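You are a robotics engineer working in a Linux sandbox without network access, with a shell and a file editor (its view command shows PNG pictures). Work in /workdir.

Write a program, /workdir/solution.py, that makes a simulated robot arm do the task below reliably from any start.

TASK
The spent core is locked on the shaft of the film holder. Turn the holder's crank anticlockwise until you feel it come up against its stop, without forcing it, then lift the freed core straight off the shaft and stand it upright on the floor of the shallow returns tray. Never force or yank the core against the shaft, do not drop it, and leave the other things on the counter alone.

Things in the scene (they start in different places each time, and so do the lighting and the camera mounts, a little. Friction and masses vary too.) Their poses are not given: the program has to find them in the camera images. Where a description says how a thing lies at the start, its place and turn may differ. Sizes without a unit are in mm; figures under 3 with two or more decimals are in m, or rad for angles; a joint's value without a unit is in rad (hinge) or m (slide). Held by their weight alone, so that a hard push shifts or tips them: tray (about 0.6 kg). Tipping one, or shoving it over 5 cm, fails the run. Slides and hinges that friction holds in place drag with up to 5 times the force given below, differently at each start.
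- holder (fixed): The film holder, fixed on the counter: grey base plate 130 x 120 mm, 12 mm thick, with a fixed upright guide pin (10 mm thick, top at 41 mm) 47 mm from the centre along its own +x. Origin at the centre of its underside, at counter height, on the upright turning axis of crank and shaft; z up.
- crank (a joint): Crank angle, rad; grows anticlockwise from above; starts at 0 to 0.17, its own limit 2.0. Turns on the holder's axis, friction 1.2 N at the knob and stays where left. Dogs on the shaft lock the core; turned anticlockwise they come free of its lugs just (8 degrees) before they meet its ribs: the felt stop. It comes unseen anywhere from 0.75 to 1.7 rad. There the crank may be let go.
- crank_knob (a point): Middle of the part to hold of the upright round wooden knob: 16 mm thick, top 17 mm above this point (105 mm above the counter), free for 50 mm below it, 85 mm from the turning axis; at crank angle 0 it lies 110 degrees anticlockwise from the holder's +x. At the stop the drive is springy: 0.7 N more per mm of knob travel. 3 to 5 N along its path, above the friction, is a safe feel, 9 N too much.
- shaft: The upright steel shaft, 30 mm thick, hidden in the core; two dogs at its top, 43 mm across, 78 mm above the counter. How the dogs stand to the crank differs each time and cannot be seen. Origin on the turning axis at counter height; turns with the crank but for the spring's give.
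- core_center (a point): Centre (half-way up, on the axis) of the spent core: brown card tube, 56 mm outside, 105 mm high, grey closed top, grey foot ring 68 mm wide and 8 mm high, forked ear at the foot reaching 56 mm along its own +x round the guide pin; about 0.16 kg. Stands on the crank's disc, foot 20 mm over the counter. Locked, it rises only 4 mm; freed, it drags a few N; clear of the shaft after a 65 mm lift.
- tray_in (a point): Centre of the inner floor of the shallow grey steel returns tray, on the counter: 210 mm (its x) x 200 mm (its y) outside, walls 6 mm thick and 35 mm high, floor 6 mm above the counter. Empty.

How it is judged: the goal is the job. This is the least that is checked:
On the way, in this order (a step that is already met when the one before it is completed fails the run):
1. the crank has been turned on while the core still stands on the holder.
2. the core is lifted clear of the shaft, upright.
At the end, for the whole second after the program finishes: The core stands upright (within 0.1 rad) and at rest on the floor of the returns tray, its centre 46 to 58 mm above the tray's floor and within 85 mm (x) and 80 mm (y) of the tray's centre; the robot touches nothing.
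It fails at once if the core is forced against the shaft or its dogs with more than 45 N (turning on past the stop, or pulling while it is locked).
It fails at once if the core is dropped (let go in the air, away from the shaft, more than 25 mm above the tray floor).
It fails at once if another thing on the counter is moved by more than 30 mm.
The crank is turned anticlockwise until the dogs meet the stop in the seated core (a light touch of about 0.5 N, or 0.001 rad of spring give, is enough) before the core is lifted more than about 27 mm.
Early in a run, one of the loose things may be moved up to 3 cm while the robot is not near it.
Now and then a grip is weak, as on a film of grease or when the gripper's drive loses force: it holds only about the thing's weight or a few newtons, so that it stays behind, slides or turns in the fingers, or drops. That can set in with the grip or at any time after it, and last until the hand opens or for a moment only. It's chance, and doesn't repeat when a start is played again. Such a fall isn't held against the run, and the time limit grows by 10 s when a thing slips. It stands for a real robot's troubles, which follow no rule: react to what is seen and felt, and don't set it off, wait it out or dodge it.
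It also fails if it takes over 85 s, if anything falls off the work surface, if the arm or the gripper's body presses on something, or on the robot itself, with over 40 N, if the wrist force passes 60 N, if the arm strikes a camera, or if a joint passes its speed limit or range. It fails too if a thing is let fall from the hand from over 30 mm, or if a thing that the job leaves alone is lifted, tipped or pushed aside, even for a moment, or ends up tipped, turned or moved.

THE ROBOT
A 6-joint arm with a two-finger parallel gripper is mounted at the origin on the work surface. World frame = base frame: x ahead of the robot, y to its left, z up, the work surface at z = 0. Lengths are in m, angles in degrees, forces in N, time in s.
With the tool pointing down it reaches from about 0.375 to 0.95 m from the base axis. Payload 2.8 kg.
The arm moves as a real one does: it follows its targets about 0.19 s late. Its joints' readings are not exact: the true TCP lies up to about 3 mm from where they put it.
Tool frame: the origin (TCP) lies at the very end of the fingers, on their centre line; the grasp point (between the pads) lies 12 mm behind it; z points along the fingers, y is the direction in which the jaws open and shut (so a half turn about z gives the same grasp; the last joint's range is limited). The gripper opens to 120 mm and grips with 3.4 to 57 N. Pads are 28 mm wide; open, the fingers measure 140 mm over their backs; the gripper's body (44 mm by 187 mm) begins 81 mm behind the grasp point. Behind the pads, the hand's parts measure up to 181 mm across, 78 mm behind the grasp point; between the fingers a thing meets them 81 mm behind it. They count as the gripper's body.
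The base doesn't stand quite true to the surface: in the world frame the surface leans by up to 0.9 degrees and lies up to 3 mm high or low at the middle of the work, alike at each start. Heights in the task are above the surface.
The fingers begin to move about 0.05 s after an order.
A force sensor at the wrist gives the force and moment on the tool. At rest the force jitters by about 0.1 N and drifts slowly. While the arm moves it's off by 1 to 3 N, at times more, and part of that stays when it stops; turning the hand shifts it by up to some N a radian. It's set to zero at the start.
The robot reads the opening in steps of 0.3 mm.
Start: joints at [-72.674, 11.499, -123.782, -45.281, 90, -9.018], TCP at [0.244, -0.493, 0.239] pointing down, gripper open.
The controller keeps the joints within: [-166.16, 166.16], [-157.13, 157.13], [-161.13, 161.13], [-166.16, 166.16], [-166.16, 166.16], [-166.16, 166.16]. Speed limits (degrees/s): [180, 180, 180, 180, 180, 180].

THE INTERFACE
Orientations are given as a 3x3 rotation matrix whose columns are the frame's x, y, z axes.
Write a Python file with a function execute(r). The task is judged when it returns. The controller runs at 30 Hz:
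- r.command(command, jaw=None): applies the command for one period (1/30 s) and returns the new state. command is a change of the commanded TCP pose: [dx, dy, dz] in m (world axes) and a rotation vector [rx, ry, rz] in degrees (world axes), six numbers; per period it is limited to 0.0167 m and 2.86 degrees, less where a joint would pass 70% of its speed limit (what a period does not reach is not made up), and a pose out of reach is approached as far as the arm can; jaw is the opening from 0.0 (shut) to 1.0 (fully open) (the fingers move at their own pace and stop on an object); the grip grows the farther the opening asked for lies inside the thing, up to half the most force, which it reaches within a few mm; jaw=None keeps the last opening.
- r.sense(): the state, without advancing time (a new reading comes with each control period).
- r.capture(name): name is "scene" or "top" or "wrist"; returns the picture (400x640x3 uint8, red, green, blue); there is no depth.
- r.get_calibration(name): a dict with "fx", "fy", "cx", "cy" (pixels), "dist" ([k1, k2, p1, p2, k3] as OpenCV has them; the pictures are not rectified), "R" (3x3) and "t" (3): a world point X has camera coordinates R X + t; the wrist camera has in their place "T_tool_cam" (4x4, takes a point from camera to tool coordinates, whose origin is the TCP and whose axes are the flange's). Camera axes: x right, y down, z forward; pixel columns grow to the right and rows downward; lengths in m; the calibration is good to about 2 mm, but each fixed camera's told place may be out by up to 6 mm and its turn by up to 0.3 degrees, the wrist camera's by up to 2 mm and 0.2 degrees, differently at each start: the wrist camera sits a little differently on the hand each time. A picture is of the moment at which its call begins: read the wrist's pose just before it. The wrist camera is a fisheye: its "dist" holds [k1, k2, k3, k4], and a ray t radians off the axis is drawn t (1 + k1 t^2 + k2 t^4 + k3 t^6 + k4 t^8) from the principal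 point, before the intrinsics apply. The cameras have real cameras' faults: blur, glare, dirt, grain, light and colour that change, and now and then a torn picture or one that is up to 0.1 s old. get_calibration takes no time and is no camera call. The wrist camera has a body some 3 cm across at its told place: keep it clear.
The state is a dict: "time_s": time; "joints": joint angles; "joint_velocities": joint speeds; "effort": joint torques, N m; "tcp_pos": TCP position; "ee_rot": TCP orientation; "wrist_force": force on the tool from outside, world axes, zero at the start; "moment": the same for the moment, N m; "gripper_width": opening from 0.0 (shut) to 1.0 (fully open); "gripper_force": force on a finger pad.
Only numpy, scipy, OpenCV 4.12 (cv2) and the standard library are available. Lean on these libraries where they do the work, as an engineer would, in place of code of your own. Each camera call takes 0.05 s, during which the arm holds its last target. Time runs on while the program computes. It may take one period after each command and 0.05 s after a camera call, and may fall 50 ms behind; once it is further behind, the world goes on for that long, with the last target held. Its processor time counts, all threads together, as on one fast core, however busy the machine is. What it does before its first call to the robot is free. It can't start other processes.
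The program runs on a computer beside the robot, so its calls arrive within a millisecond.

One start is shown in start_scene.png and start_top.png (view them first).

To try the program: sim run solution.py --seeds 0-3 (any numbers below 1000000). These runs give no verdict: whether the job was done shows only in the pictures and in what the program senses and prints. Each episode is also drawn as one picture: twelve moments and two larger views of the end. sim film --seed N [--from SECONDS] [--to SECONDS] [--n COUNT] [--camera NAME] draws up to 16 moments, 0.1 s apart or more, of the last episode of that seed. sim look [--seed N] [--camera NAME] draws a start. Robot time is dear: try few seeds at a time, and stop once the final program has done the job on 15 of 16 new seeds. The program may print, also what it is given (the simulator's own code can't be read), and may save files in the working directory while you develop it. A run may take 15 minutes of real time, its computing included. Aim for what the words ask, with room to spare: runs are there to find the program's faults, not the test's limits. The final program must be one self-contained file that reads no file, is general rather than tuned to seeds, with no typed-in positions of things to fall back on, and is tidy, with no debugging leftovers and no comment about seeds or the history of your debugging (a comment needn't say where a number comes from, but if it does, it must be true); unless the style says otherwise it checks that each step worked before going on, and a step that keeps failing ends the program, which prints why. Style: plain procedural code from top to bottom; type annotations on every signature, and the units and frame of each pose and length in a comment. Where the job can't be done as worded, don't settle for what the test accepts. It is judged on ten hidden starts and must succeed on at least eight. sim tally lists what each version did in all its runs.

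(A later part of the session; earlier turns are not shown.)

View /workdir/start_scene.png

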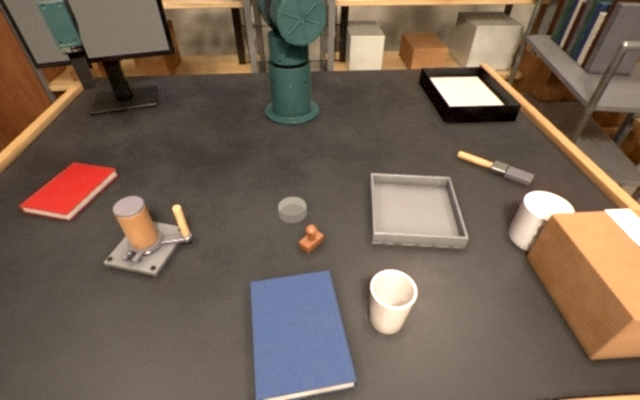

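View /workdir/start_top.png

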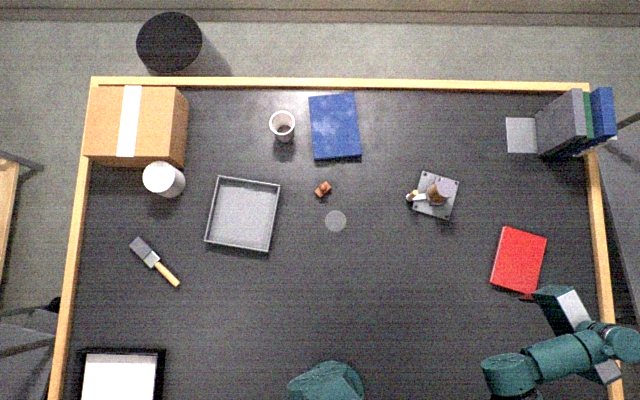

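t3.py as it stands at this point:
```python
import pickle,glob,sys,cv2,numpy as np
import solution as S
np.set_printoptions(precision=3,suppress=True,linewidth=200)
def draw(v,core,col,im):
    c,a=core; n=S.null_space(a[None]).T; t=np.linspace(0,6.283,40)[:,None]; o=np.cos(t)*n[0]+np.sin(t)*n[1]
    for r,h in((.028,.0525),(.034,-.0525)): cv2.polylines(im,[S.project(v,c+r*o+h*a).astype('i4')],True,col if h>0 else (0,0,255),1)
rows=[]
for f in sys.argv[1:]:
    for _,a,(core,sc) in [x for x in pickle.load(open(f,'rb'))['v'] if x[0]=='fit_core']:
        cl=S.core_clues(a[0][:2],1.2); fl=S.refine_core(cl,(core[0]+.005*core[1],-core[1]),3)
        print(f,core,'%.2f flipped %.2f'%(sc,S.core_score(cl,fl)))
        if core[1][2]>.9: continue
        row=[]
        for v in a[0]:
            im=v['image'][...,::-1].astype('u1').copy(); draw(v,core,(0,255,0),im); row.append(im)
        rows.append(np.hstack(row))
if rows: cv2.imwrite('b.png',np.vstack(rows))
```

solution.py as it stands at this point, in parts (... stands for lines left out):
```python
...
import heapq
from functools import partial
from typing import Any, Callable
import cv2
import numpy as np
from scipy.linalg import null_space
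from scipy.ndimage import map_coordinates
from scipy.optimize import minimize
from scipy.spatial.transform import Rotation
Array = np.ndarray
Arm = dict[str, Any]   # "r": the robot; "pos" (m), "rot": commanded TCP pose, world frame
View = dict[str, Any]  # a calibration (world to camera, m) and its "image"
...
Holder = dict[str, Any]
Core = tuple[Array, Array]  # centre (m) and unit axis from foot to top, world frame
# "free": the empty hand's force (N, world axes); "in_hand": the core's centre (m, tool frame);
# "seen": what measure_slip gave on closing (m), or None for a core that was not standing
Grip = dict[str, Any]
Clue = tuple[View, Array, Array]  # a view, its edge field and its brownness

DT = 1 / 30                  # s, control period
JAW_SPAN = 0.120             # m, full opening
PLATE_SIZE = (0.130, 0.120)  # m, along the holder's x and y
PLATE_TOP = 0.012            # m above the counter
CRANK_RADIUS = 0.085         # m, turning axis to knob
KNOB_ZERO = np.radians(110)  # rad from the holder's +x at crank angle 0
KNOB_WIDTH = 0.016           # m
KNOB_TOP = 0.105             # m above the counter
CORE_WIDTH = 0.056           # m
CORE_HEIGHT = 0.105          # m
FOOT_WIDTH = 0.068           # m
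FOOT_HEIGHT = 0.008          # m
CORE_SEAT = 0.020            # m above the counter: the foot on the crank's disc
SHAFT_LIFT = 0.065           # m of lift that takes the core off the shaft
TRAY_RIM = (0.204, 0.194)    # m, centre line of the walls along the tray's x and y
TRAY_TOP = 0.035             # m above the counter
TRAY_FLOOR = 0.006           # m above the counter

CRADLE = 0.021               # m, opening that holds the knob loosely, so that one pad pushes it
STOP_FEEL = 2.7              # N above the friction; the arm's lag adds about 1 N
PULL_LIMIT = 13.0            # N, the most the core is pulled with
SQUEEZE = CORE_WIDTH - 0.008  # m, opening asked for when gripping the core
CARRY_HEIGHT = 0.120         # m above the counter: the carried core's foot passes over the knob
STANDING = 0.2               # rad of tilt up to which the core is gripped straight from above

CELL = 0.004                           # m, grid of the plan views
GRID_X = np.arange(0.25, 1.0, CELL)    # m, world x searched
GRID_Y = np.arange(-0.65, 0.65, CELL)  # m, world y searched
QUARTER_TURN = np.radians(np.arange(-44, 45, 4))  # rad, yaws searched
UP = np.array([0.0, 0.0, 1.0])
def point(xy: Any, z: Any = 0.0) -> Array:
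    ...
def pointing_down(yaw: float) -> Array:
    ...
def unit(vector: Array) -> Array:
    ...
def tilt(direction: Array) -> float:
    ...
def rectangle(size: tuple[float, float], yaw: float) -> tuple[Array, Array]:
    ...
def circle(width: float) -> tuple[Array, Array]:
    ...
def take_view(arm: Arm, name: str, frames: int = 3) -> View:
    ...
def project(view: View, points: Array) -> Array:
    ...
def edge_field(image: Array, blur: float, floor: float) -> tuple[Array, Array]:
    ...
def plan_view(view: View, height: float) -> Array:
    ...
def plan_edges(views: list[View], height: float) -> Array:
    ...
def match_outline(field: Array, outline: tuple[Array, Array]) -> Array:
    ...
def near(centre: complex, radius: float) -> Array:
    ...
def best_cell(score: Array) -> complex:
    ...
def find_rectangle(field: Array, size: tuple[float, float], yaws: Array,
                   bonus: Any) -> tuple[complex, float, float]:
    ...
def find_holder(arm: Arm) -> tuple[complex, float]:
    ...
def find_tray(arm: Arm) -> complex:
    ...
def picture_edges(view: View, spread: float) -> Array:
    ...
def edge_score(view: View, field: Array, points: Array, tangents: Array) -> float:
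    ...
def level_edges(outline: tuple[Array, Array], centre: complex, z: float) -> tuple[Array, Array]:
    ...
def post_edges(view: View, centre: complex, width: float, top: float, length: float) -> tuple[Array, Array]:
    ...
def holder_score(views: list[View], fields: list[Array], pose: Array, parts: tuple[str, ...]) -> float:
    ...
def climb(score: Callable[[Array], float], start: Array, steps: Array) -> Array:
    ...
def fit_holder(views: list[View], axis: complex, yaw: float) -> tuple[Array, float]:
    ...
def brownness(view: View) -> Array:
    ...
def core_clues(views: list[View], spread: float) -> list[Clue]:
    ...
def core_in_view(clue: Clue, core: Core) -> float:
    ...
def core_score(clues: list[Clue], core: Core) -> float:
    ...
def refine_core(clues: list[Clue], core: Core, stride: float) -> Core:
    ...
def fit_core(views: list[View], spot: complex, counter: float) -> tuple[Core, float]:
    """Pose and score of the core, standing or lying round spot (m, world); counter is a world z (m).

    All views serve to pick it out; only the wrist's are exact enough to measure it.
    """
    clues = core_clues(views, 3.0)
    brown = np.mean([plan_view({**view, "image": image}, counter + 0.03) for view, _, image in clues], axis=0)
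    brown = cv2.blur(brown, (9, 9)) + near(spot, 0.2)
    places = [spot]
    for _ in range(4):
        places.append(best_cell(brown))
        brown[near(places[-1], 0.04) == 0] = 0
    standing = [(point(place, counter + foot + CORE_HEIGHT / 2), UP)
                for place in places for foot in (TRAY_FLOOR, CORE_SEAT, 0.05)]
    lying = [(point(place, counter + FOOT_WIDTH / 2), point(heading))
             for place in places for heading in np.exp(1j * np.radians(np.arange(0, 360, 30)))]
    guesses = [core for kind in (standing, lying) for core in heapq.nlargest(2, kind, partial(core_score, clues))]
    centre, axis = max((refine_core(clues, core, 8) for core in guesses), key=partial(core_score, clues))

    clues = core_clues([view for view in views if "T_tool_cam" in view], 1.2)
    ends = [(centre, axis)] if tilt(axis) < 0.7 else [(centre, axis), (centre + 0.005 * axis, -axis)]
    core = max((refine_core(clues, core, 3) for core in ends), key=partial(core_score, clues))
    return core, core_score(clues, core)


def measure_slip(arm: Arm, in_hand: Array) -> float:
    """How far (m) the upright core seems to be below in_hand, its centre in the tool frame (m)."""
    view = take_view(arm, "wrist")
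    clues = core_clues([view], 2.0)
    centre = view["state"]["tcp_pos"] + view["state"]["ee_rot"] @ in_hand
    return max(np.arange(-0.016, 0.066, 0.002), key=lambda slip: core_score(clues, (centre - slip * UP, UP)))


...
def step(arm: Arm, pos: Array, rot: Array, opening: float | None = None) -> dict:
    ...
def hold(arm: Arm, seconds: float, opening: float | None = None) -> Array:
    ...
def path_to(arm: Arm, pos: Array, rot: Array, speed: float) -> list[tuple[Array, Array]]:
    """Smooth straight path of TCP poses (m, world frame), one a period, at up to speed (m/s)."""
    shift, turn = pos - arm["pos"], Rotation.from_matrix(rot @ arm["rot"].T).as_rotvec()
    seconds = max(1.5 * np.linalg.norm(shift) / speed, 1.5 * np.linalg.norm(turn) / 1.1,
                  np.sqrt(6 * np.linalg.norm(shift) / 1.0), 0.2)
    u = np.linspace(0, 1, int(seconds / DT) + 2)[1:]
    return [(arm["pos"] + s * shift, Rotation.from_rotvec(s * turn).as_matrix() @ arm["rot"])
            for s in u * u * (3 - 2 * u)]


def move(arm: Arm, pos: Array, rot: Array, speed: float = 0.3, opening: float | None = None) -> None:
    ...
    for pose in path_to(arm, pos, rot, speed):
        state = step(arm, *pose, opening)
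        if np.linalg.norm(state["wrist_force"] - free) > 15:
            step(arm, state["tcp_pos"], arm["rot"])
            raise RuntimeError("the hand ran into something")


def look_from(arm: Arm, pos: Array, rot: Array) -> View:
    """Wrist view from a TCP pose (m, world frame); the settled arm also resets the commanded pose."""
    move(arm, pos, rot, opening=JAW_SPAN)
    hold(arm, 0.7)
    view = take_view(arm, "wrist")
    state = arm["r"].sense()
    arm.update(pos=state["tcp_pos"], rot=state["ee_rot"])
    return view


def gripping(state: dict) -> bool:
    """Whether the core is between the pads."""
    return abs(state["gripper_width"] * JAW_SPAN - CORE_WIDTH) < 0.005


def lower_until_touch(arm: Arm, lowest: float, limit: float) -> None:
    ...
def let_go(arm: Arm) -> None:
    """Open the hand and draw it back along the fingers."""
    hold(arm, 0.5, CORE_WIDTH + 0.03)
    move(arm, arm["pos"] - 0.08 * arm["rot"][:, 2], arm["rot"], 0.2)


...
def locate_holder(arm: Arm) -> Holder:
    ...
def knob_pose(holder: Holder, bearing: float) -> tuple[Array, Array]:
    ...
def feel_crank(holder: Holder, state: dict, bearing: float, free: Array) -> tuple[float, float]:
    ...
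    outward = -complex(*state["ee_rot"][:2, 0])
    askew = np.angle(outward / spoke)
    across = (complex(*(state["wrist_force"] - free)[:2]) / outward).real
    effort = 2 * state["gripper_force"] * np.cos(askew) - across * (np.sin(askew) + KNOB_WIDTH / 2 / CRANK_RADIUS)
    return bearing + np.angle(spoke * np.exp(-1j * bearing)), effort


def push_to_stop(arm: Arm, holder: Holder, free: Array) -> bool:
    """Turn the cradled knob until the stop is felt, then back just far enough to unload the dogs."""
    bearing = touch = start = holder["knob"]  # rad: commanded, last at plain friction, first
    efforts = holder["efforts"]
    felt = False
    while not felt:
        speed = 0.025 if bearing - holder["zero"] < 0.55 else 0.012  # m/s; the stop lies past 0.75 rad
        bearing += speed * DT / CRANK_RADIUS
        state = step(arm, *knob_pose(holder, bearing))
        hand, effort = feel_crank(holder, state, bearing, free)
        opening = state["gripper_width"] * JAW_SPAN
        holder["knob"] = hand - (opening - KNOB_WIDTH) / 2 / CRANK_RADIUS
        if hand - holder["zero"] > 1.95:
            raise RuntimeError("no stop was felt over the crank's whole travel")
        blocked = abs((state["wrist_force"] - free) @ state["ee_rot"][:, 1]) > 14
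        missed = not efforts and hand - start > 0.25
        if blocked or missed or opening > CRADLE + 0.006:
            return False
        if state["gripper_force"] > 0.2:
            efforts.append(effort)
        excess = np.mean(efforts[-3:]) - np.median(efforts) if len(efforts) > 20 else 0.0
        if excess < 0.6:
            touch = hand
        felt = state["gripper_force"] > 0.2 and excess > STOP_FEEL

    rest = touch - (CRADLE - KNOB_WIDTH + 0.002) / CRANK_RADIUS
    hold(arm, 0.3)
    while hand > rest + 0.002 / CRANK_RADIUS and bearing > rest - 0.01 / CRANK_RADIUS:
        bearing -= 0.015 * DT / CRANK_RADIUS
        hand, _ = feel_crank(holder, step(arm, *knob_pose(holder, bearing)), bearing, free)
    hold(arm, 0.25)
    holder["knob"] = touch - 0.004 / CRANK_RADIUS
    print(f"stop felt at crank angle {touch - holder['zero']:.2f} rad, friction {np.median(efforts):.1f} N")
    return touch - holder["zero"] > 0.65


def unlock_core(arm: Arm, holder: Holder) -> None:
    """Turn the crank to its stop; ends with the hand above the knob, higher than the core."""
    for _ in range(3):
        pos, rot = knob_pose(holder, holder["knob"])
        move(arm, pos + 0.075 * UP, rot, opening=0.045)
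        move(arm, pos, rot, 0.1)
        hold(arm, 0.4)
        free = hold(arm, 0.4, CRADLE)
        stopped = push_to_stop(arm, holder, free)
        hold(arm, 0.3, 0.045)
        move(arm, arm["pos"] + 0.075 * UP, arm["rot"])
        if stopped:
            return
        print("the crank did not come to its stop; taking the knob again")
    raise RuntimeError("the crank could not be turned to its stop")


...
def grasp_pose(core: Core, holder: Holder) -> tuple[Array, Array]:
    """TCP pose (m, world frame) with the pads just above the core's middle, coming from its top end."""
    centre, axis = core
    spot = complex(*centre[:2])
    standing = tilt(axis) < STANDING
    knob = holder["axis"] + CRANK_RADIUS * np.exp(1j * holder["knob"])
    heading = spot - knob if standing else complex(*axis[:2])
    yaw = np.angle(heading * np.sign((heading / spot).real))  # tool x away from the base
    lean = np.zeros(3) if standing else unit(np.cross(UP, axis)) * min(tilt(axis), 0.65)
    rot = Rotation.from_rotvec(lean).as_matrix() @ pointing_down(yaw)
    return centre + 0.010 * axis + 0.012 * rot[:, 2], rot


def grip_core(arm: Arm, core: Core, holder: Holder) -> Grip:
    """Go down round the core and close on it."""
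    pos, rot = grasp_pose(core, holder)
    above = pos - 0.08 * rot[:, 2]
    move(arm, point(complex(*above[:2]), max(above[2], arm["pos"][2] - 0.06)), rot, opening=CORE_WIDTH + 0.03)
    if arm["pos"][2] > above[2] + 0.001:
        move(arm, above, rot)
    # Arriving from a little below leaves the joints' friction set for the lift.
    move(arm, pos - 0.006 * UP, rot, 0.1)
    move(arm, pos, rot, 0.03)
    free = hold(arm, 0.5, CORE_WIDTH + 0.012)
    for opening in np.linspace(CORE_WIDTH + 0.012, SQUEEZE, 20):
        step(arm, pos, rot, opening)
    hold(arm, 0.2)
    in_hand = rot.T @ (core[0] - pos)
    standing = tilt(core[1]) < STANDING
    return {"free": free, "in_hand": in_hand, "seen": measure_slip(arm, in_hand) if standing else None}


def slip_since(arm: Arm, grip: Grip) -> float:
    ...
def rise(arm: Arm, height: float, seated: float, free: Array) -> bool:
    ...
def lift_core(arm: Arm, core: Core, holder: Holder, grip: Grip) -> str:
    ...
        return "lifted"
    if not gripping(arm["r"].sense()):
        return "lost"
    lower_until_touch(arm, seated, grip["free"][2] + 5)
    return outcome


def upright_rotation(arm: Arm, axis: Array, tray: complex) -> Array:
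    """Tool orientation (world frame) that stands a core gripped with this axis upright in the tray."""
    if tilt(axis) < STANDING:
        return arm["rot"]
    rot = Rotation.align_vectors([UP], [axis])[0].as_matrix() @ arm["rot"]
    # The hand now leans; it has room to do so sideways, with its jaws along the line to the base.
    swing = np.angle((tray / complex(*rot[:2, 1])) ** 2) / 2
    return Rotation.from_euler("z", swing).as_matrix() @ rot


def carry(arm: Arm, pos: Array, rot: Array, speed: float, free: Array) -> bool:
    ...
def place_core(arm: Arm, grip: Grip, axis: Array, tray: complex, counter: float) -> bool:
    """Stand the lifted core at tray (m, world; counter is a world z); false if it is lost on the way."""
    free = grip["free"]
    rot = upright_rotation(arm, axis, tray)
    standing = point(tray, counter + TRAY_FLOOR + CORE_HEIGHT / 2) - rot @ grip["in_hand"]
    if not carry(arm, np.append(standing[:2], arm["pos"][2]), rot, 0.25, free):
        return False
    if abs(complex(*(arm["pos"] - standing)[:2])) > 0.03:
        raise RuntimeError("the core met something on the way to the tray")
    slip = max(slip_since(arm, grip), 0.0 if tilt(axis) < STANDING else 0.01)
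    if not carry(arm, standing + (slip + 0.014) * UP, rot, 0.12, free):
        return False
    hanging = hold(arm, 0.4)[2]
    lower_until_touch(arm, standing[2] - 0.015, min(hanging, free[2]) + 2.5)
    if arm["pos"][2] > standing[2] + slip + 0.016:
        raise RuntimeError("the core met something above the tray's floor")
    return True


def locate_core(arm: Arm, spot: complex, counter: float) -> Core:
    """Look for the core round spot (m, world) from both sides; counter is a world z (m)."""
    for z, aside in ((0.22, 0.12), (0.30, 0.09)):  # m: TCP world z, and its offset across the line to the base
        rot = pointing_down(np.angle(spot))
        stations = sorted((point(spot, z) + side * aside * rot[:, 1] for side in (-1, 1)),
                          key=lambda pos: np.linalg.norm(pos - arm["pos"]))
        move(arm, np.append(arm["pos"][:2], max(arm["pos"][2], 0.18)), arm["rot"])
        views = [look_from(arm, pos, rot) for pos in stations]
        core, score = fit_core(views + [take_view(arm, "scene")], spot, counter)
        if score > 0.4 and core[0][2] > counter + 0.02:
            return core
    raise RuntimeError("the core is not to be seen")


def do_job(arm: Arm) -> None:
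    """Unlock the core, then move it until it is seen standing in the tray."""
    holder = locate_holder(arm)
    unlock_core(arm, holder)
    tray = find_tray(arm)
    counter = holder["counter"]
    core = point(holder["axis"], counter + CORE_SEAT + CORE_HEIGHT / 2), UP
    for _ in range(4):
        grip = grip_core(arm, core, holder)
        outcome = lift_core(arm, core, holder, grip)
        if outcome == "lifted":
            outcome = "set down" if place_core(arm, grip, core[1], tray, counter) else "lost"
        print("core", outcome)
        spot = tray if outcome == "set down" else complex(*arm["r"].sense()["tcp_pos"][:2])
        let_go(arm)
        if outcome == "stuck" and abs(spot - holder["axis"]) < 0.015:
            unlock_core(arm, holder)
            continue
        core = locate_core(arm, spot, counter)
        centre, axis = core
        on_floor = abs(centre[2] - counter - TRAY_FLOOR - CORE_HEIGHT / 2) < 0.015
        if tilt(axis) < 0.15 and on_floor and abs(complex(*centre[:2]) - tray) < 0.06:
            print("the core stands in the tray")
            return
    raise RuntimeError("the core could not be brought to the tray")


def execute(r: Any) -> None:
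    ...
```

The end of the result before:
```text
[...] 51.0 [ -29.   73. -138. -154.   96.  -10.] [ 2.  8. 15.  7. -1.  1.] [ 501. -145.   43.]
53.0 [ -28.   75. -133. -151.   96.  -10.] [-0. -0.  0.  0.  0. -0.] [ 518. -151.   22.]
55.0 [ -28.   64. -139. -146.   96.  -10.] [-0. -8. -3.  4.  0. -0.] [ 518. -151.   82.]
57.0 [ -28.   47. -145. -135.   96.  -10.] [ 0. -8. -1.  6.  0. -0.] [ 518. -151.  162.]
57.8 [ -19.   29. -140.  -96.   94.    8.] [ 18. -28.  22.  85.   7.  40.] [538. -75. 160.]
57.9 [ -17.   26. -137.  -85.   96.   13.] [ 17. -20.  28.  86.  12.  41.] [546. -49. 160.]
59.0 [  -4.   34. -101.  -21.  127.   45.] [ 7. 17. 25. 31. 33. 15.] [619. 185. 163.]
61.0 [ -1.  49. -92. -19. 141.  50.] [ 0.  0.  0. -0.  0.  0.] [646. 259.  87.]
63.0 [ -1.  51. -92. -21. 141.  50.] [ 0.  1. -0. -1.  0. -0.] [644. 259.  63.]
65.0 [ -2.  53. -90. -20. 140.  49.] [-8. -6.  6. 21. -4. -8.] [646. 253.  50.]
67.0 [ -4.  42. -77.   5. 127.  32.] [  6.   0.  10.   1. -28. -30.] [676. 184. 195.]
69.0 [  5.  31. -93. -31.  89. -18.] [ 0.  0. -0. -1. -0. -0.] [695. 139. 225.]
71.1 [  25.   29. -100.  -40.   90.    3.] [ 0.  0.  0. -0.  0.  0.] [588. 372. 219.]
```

```bash
cd /workdir; python3 - <<'E'
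def rep(s,a,b):
    assert s.count(a)==1,a
    return s.replace(a,b)
h=open('head.py').read(); t=open('tail.py').read()
h=rep(h,'''1.5 * np.linalg.norm(turn) / 1.1,
                  np.sqrt(6 * np.linalg.norm(shift) / 1.0), 0.2)''','''np.sqrt(6 * np.linalg.norm(shift) / ACCELERATION),
                  1.5 * abs(turn[2]) / YAW_SPEED, 1.5 * np.linalg.norm(turn[:2]) / LEAN_SPEED, 0.2)''')
h=rep(h,'''CRADLE =''','''ACCELERATION = 1.0           # m/s^2
YAW_SPEED = 1.1              # rad/s
LEAN_SPEED = 0.5             # rad/s; leaning the hand takes fast joint motion
CRADLE =''')
h=rep(h,'''CARRY_HEIGHT =''','''WEAK_GRIP = 18.0             # N on a pad; a sound grip gives about 28
CARRY_HEIGHT =''')
h=rep(h,"(TRAY_FLOOR, CORE_SEAT, 0.05)]","(TRAY_FLOOR, CORE_SEAT, 0.05, 0.08)]")
a=t.index('def look_from'); b=t.index('def gripping')
t=t[:a]+'''def settle(arm: Arm) -> None:
    """Let the arm come to rest after a move, and take its reading as the commanded pose."""
    hold(arm, 0.8)
    state = arm["r"].sense()
    arm.update(pos=state["tcp_pos"], rot=state["ee_rot"])


def look_from(arm: Arm, pos: Array, rot: Array) -> View:
    """Wrist view from a TCP pose (m, world frame), the hand wide open."""
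    move(arm, pos, rot, opening=JAW_SPAN)
    settle(arm)
    return take_view(arm, "wrist")


'''+t[b:]
t=rep(t,"min(tilt(axis), 0.65)","min(tilt(axis), 0.57)")
t=rep(t,'''    move(arm, point(complex(*above[:2]), max(above[2], arm["pos"][2] - 0.06)), rot, opening=CORE_WIDTH + 0.03)
    if arm["pos"][2] > above[2] + 0.001:
        move(arm, above, rot)
''','''    standing = tilt(core[1]) < STANDING
    move(arm, np.append(above[:2], max(above[2], holder["counter"] + 0.15)), rot, opening=CORE_WIDTH + 0.03)
    if not standing:
        settle(arm)
        move(arm, above, rot, 0.15)
''')
t=rep(t,'''    standing = tilt(core[1]) < STANDING
    return {''','''    return {''')
a=t.index('def rise'); b=t.index('def upright_rotation')
t=t[:a]+'''def rise(arm: Arm, height: float, seated: float, free: Array) -> str:
    """Lift to TCP z = height, having gripped at z = seated (m, world); names any trouble that stops it."""
    state = arm["r"].sense()
    while arm["pos"][2] < height:
        force = state["wrist_force"] - free
        risen = state["tcp_pos"][2] - seated
        if not gripping(state):
            return "lost"
        if force[2] < -PULL_LIMIT:
            return "stuck"
        if state["gripper_force"] < WEAK_GRIP and risen < SHAFT_LIFT - 0.02:
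            return "held weakly"
        speed = 0.01 if risen < 0.007 else 0.04        # m/s; a locked core rises 4 mm
        give = np.clip(1e-5 * force[:2], -2e-4, 2e-4)  # m, yields to the shaft sideways
        state = step(arm, arm["pos"] + np.append(give, speed * DT), arm["rot"])
    return ""


def lift_core(arm: Arm, core: Core, holder: Holder, grip: Grip) -> str:
    """Lift the core straight to carrying height ("lifted"), or put it back and name the trouble."""
    seated = arm["pos"][2]
    needed = holder["counter"] + CARRY_HEIGHT + CORE_HEIGHT / 2 - core[0][2]
    lifted = slip = 0.0  # m: the core's rise, and its slide in the fingers
    trouble = ""
    while not trouble:
        stage = min(needed - lifted, 0.035) if lifted < 0.02 else needed - lifted
        trouble = rise(arm, arm["pos"][2] + stage, seated, grip["free"])
        if not trouble:
            slip = slip_since(arm, grip)
            lifted = arm["pos"][2] - seated - slip
            if lifted > needed - 0.008:
                return "lifted"
            if slip > 0.012 and lifted < SHAFT_LIFT - 0.01:
                trouble = "slipped"
    if trouble != "lost":
        lower_until_touch(arm, seated + max(slip - 0.008, 0.0), grip["free"][2] + 5)
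    return trouble


'''+t[b:]
t=rep(t,'''standing[2] - 0.015, min(hanging, free[2]) + 2.5)
    if arm["pos"][2] > standing[2] + slip + 0.016:
        raise RuntimeError("the core met something above the tray's floor")
''','''standing[2] - 0.025, min(hanging, free[2]) + 2.5)
''')
t=rep(t,"0.0 if tilt(axis) < STANDING else 0.01)","0.0)")
a=t.index('def locate_core'); b=t.index('def do_job')
t=t[:a]+'''def locate_core(arm: Arm, spot: complex, counter: float) -> Core:
    """Look for the core round spot (m, world) from both sides; counter is a world z (m)."""
    if arm["pos"][2] < 0.17:
        move(arm, np.append(arm["pos"][:2], 0.18), arm["rot"])
    z = 0.22  # m, TCP world z
    for _ in range(3):
        rot = pointing_down(np.angle(spot))
        stations = [point(spot, z) - 0.03 * rot[:, 0] + aside * rot[:, 1] for aside in (-0.11, 0.11)]
        stations.sort(key=lambda pos: np.linalg.norm(pos - arm["pos"]))
        views = [look_from(arm, pos, rot) for pos in stations]
        core, score = fit_core(views + [take_view(arm, "scene")], spot, counter)
        seen = complex(*core[0][:2])
        plausible = core[0][2] > counter + 0.015 and abs(seen) > 0.38
        if plausible and score > 0.4 and abs(seen - spot) < 0.05:
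            return core
        if plausible and score > 0.3:
            spot = seen  # off to one side the fingers may hide it: look again
        else:
            z = 0.30
    raise RuntimeError("the core is not to be seen within reach")


'''+t[b:]
t=rep(t,'''        core = locate_core(arm, spot, counter)
''','''        if outcome == "set down" and arm["r"].sense()["time_s"] > TIME_LIMIT - 10:
            print("no time is left to look at it")
            return
        core = locate_core(arm, spot, counter)
''')
h=rep(h,"JAW_SPAN =","TIME_LIMIT = 85.0            # s\nJAW_SPAN =")
open('head.py','w').write(h); open('tail.py','w').write(t)
E
mk(){ (cat head.py tail.py log.py; echo "MODES=$2"; cat inj.py) > $1; }
mv data/r_* old; cat head.py tail.py > solution.py
mk i1.py "[('place_core',2.1,.4,62)]"; mk i2.py "[('lift_core',2.9,.4,62)]"; mk i3.py "[('place_core',0.7,.4,62)]"; mk i4.py "[('place_core',1.5,.07,57)]"
sim run i1.py --seeds 10; sim run i2.py --seeds 11; sim run i3.py --seeds 12;  sim run i4.py --seeds 13; python3 t3.py data/r_*
```

```text
seed 10: ran (68.78 s, 3.31 s of it while the program computed)
  peaks (forces smoothed over 0.04 s; joint_speed as a share of its limit): {'wrist_N': 12.96, 'joint_speed': 0.43}
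  printed:
      7.5 fit_holder (array([ 0.518,  0.198, -0.004, -0.273,  1.774]), 0.7843042143265491)
    stop felt at crank angle 1.08 rad, friction 3.7 N
      19.1 find_tray (0.5940000000000003-0.3019999999999997j)
      23.0 measure_slip -0.01
      24.8 measure_slip -0.01
      26.5 measure_slip -0.01
      INJECT ('place_core', 2.1, 0.4, 62)
    core lost
      35.0 fit_core ((array([ 0.477, -0.167,  0.023]), array([-0.489,  0.871, -0.059])), 0.6754818558692932)
      39.8 fit_core ((array([ 0.477, -0.166,  0.026]), array([-0.482,  0.876, -0.024])), 0.7775003910064697)
    core set down
      67.4 fit_core ((array([ 0.596, -0.3  ,  0.053]), array([-0.013,  0.01 ,  1.   ])), 0.6202702522277832)
    the core stands in the tray
    data/r_1799222473.344.pkl
seed 10 drawn, picture: /workdir/pics/film_35_10.png
1 run
seed 11: ran (58.13 s, 2.3 s of it while the program computed)
  peaks (forces smoothed over 0.04 s; joint_speed as a share of its limit): {'wrist_N': 9.79, 'joint_speed': 0.34}
  printed:
      7.5 fit_holder (array([ 0.505,  0.224, -0.003, -0.373,  1.594]), 0.7787546542100072)
    stop felt at crank angle 1.64 rad, friction 3.6 N
      23.5 find_tray (0.5860000000000003-0.20599999999999963j)
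      27.4 measure_slip -0.008
      29.1 measure_slip -0.008
      INJECT ('lift_core', 2.9, 0.4, 62)
    core lost
      36.5 fit_core ((array([0.503, 0.221, 0.068]), array([-0.005, -0.001,  1.   ])), 0.7067770957946777)
      40.6 measure_slip 0.0020000000000000018
      42.2 measure_slip -0.002
      44.0 measure_slip -0.002
      46.7 measure_slip -0.004
    core set down
      56.8 fit_core ((array([ 0.588, -0.207,  0.053]), array([-0.004, -0.002,  1.   ])), 0.7037500143051147)
    the core stands in the tray
    data/r_1799222535.042.pkl
seed 11 drawn, picture: /workdir/pics/film_36_11.png
1 run
seed 12: ran (45.73 s, 2.42 s of it while the program computed)
  peaks (forces smoothed over 0.04 s; joint_speed as a share of its limit): {'wrist_N': 24.19, 'joint_speed': 0.28}
  printed:
      5.8 fit_holder (array([ 0.479, -0.187, -0.001, -0.251,  1.711]), 0.7642166661104126)
    stop felt at crank angle 1.38 rad, friction 5.7 N
      20.8 find_tray (0.5940000000000003+0.2980000000000008j)
      24.7 measure_slip -0.006
      26.4 measure_slip -0.006
      28.2 measure_slip -0.006
      INJECT ('place_core', 0.7, 0.4, 62)
    core lost
      35.1 fit_core ((array([ 0.537, -0.073,  0.026]), array([ 0.425,  0.905, -0.037])), 0.773606538772583)
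      40.0 fit_core ((array([ 0.537, -0.073,  0.025]), array([ 0.423,  0.906, -0.006])), 0.7947991490364075)
    stopped: the hand ran into something
    data/r_1799222576.563.pkl
seed 12 drawn, picture: /workdir/pics/film_37_12.png
1 run
seed 13: ran (39.18 s, 1.3 s of it while the program computed)
  peaks (forces smoothed over 0.04 s; joint_speed as a share of its limit): {'wrist_N': 11.39, 'joint_speed': 0.42}
  printed:
      6.2 fit_holder (array([ 0.527, -0.14 , -0.001, -0.185,  1.805]), 0.7708282495325524)
    stop felt at crank angle 1.05 rad, friction 4.7 N
      18.1 find_tray (0.5020000000000002+0.2540000000000008j)
      22.0 measure_slip 0.0020000000000000018
      23.7 measure_slip 0.0020000000000000018
      25.5 measure_slip 0.0020000000000000018
      INJECT ('place_core', 1.5, 0.07, 57)
      28.0 measure_slip 0.0020000000000000018
    core set down
      37.9 fit_core ((array([0.502, 0.254, 0.056]), array([ 0.002, -0.005,  1.   ])), 0.7124627828598022)
    the core stands in the tray
    data/r_1799222613.587.pkl
seed 13 drawn, picture: /workdir/pics/film_38_13.png
1 run
data/r_1799222473.344.pkl (array([ 0.477, -0.167,  0.023]), array([-0.489,  0.871, -0.059])) 0.68 flipped 0.62
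data/r_1799222473.344.pkl (array([ 0.477, -0.166,  0.026]), array([-0.482,  0.876, -0.024])) 0.78 flipped 0.73
data/r_1799222473.344.pkl (array([ 0.596, -0.3  ,  0.053]), array([-0.013,  0.01 ,  1.   ])) 0.62 flipped 0.56
data/r_1799222535.042.pkl (array([0.503, 0.221, 0.068]), array([-0.005, -0.001,  1.   ])) 0.71 flipped 0.66
data/r_1799222535.042.pkl (array([ 0.588, -0.207,  0.053]), array([-0.004, -0.002,  1.   ])) 0.70 flipped 0.66
data/r_1799222576.563.pkl (array([ 0.537, -0.073,  0.026]), array([ 0.425,  0.905, -0.037])) 0.77 flipped 0.73
data/r_1799222576.563.pkl (array([ 0.537, -0.073,  0.025]), array([ 0.423,  0.906, -0.006])) 0.79 flipped 0.75
data/r_1799222613.587.pkl (array([0.502, 0.254, 0.056]), array([ 0.002, -0.005,  1.   ])) 0.71 flipped 0.68
```

View /workdir/pics/film_37_12.png

View /workdir/b.png

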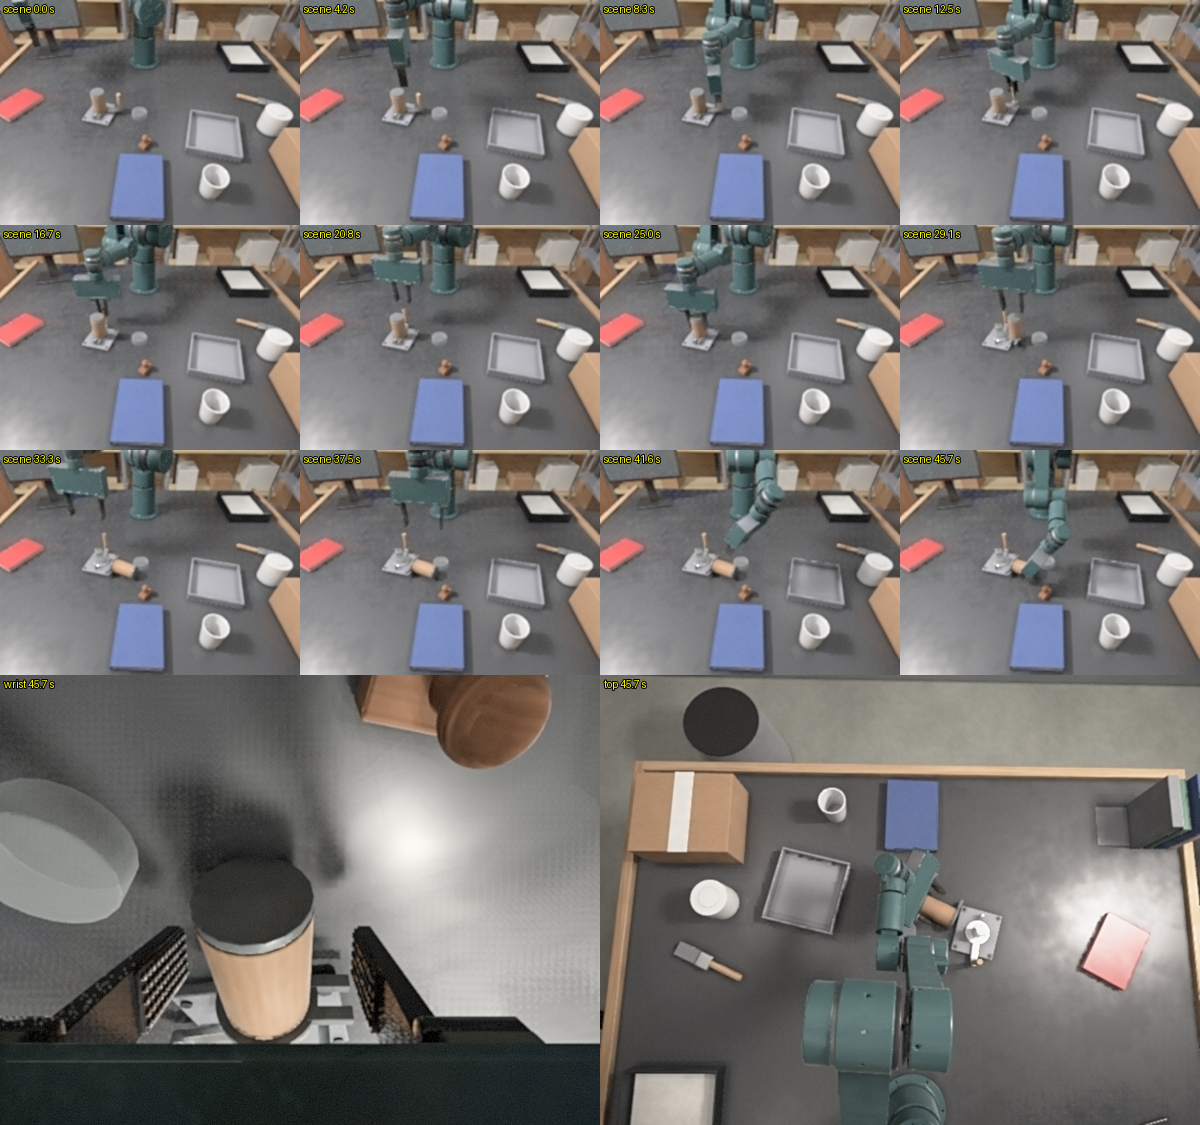

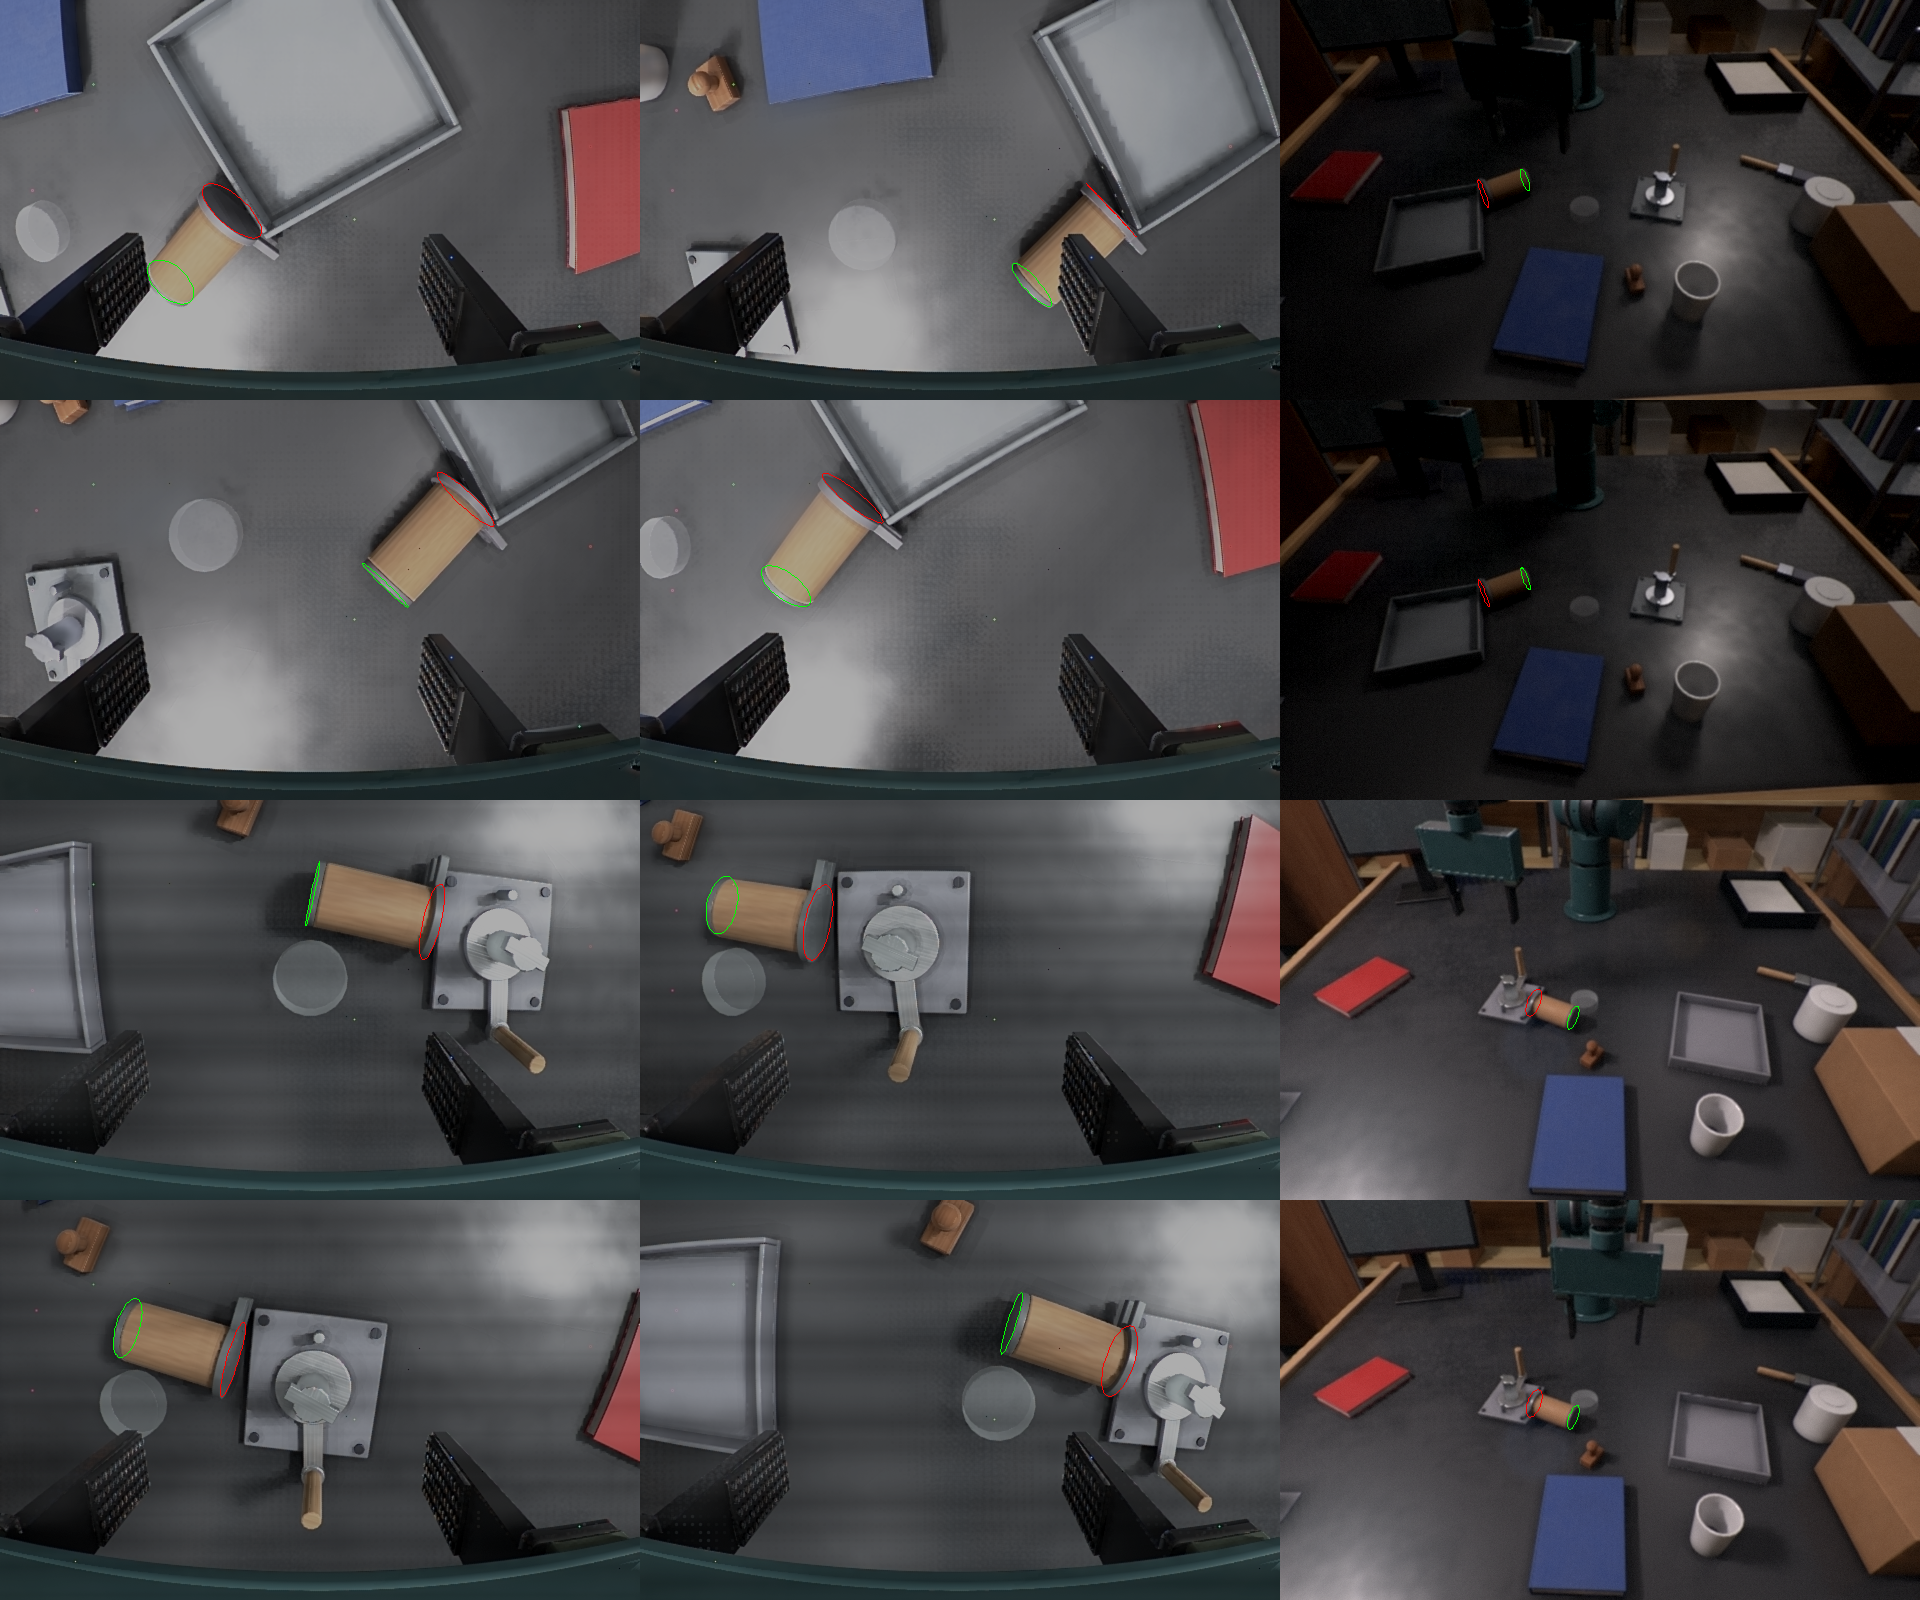

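```bash
cd /workdir; python3 - <<'E'
import pickle,numpy as np
np.set_printoptions(precision=1,suppress=True,linewidth=200)
L=pickle.load(open('data/r_1799222576.563.pkl','rb'))
for s in L['s'][-16::2]: print(s['tcp_pos']*1e3,s['wrist_force'],s['gripper_force'])
def rep(s,a,b):
    assert s.count(a)==1,a
    return s.replace(a,b)
h=open('head.py').read(); t=open('tail.py').read()
t=rep(t,'''    return centre + 0.010 * axis + 0.012 * rot[:, 2], rot''','''    reach = 0.012 if standing else 0.006  # m past the axis; less keeps the fingers off the counter
    return centre + 0.010 * axis + reach * rot[:, 2], rot''')
a=t.index('    move(arm, np.append(above[:2]'); b=t.index('    free = hold(arm, 0.5, CORE')
t=t[:a]+'''    move(arm, np.append(above[:2], max(above[2], holder["counter"] + 0.15)), rot, opening=STRADDLE)
    if standing:
        # Arriving from a little below leaves the joints' friction set for the lift.
        move(arm, pos - 0.006 * UP, rot, 0.1)
        move(arm, pos, rot, 0.03)
    else:
        settle(arm)
        move(arm, np.append(pos[:2], pos[2] + 0.06), rot, 0.15)
        move(arm, pos, rot, 0.06)
'''+t[b:]
t=rep(t,"    above = pos - 0.08 * rot[:, 2]\n","")
t=rep(t,'np.append(above[:2], max(above[2], holder["counter"] + 0.15))','np.append(pos[:2], max(pos[2] + 0.08, holder["counter"] + 0.15))')
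t=rep(t,"        move(arm, np.append(pos[:2], pos[2] + 0.06), rot, 0.15)\n        move(arm, pos, rot, 0.06)","        move(arm, pos, rot, 0.1)")
t=rep(t,"hold(arm, 0.5, CORE_WIDTH + 0.03)","hold(arm, 0.5, STRADDLE)")
h=rep(h,"SQUEEZE = CORE_WIDTH - 0.008  # m, opening asked for when gripping the core","STRADDLE = 0.080             # m, opening that passes the core\nSQUEEZE = 0.048              # m, opening asked for when gripping the core")
h=rep(h,"np.arange(-0.016, 0.066","np.arange(-0.022, 0.066")
open('head.py','w').write(h); open('tail.py','w').write(t)
E
mk(){ (cat head.py tail.py log.py; echo "MODES=$2"; cat inj.py) > $1; }
mv data/r_* old; cat head.py tail.py > solution.py
mk i1.py "[('place_core',2.9,.4,62)]"; mk i3.py "[('place_core',0.7,.4,62)]"
sim run i3.py --seeds 12; sim run i1.py --seeds 14
# locked-core path: pretend the stop came early once
(cat head.py tail.py log.py; cat <<'E'
_fc=feel_crank
def feel_crank(holder,state,bearing,free):
    h,e=_fc(holder,state,bearing,free)
    return h,e+(np.clip((h-holder['zero']-.68)*60,0,5) if _J['push_to_stop']==1 else 0)
E
) > i5.py; sim run i5.py --seeds 2
```

```text
[550.7 -40.4  60.9] [ 1.  -0.5 -0.1] 0.0
[549.4 -43.7  55.7] [-0.4 -0.1  1.2] 0.0
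[548.  -46.9  50.2] [-0.3 -1.   0.8] 0.0
[546.5 -50.1  44.6] [ 0.1 -0.4  0.4] 0.0
[545.2 -53.   39.1] [1.2 0.5 0.2] 0.0
[543.8 -56.   33.7] [ 0.1 -0.9  0.7] 0.0
[542.8 -58.8  28.8] [-0.4  5.  14.2] 9.272993498705535
[546.4 -63.3  29. ] [ 3.2  0.5 21.9] 10.379474548899452
seed 12: ran (49.93 s, 7.6 s of it while the program computed)
  peaks (forces smoothed over 0.04 s; joint_speed as a share of its limit): {'wrist_N': 14.95, 'joint_speed': 0.27}
  printed:
      5.8 fit_holder (array([ 0.479, -0.187, -0.001, -0.251,  1.711]), 0.7642166661104126)
    stop felt at crank angle 1.38 rad, friction 5.7 N
      20.8 find_tray (0.5940000000000003+0.2980000000000008j)
      24.7 measure_slip -0.0059999999999999845
      26.4 measure_slip -0.0059999999999999845
      28.2 measure_slip -0.0059999999999999845
      INJECT ('place_core', 0.7, 0.4, 62)
    core lost
      36.9 fit_core ((array([ 0.368, -0.079,  0.025]), array([-0.455,  0.89 , -0.035])), 0.6643510460853577)
      43.3 fit_core ((array([ 0.369, -0.08 ,  0.027]), array([-0.443,  0.896, -0.015])), 0.7722576856613159)
      48.6 fit_core ((array([ 0.369, -0.08 ,  0.027]), array([-0.448,  0.894, -0.013])), 0.7708913087844849)
    stopped: the core is not to be seen within reach
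    data/r_1799222695.857.pkl
seed 12 drawn, picture: /workdir/pics/film_39_12.png
1 run
seed 14: ran (65.04 s, 2.88 s of it while the program computed)
  peaks (forces smoothed over 0.04 s; joint_speed as a share of its limit): {'wrist_N': 9.06, 'joint_speed': 0.24}
  printed:
      5.3 fit_holder (array([ 0.501, -0.307, -0.003,  0.296,  2.336]), 0.7751235436635908)
    stop felt at crank angle 1.41 rad, friction 2.7 N
      19.3 find_tray (0.6460000000000004+0.1660000000000007j)
      23.1 measure_slip -0.0059999999999999845
      24.9 measure_slip -0.007999999999999986
      26.6 measure_slip -0.0059999999999999845
      INJECT ('place_core', 2.9, 0.4, 62)
      29.7 measure_slip 0.03400000000000005
    core lost
      36.1 fit_core ((array([0.629, 0.12 , 0.031]), array([-0.568, -0.823, -0.009])), 0.5383881330490112)
    core set down
      63.6 fit_core ((array([0.647, 0.166, 0.055]), array([0.007, 0.006, 1.   ])), 0.673963189125061)
    the core stands in the tray
    data/r_1799222759.460.pkl
seed 14 drawn, picture: /workdir/pics/film_40_14.png
1 run
seed 2: ran (77.78 s, 2.92 s of it while the program computed)
  peaks (forces smoothed over 0.04 s; joint_speed as a share of its limit): {'wrist_N': 19.87, 'joint_speed': 0.34}
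  printed:
      7.6 fit_holder (array([ 0.598,  0.176, -0.003, -0.321,  1.708]), 0.7174364886053824)
    stop felt at crank angle 0.69 rad, friction 4.8 N
      16.4 find_tray (0.5260000000000002-0.2899999999999997j)
      20.2 measure_slip 0.004000000000000024
    core stuck
    stop felt at crank angle 1.39 rad, friction 4.9 N
      38.6 measure_slip -0.007999999999999986
    core held weakly
      45.1 fit_core ((array([0.596, 0.175, 0.068]), array([ 0.002, -0.011,  1.   ])), 0.6440877318382263)
      49.2 measure_slip -0.001999999999999981
    core held weakly
      56.0 fit_core ((array([0.595, 0.174, 0.068]), array([-0.   , -0.006,  1.   ])), 0.6324083805084229)
      60.1 measure_slip -0.003999999999999983
      61.8 measure_slip -0.003999999999999983
      63.6 measure_slip -0.003999999999999983
      66.6 measure_slip -0.003999999999999983
    core set down
      76.3 fit_core ((array([ 0.527, -0.291,  0.054]), array([0.002, 0.017, 1.   ])), 0.599907636642456)
    the core stands in the tray
    data/r_1799222831.046.pkl
seed 2 drawn, picture: /workdir/pics/film_41_2.png
1 run
```

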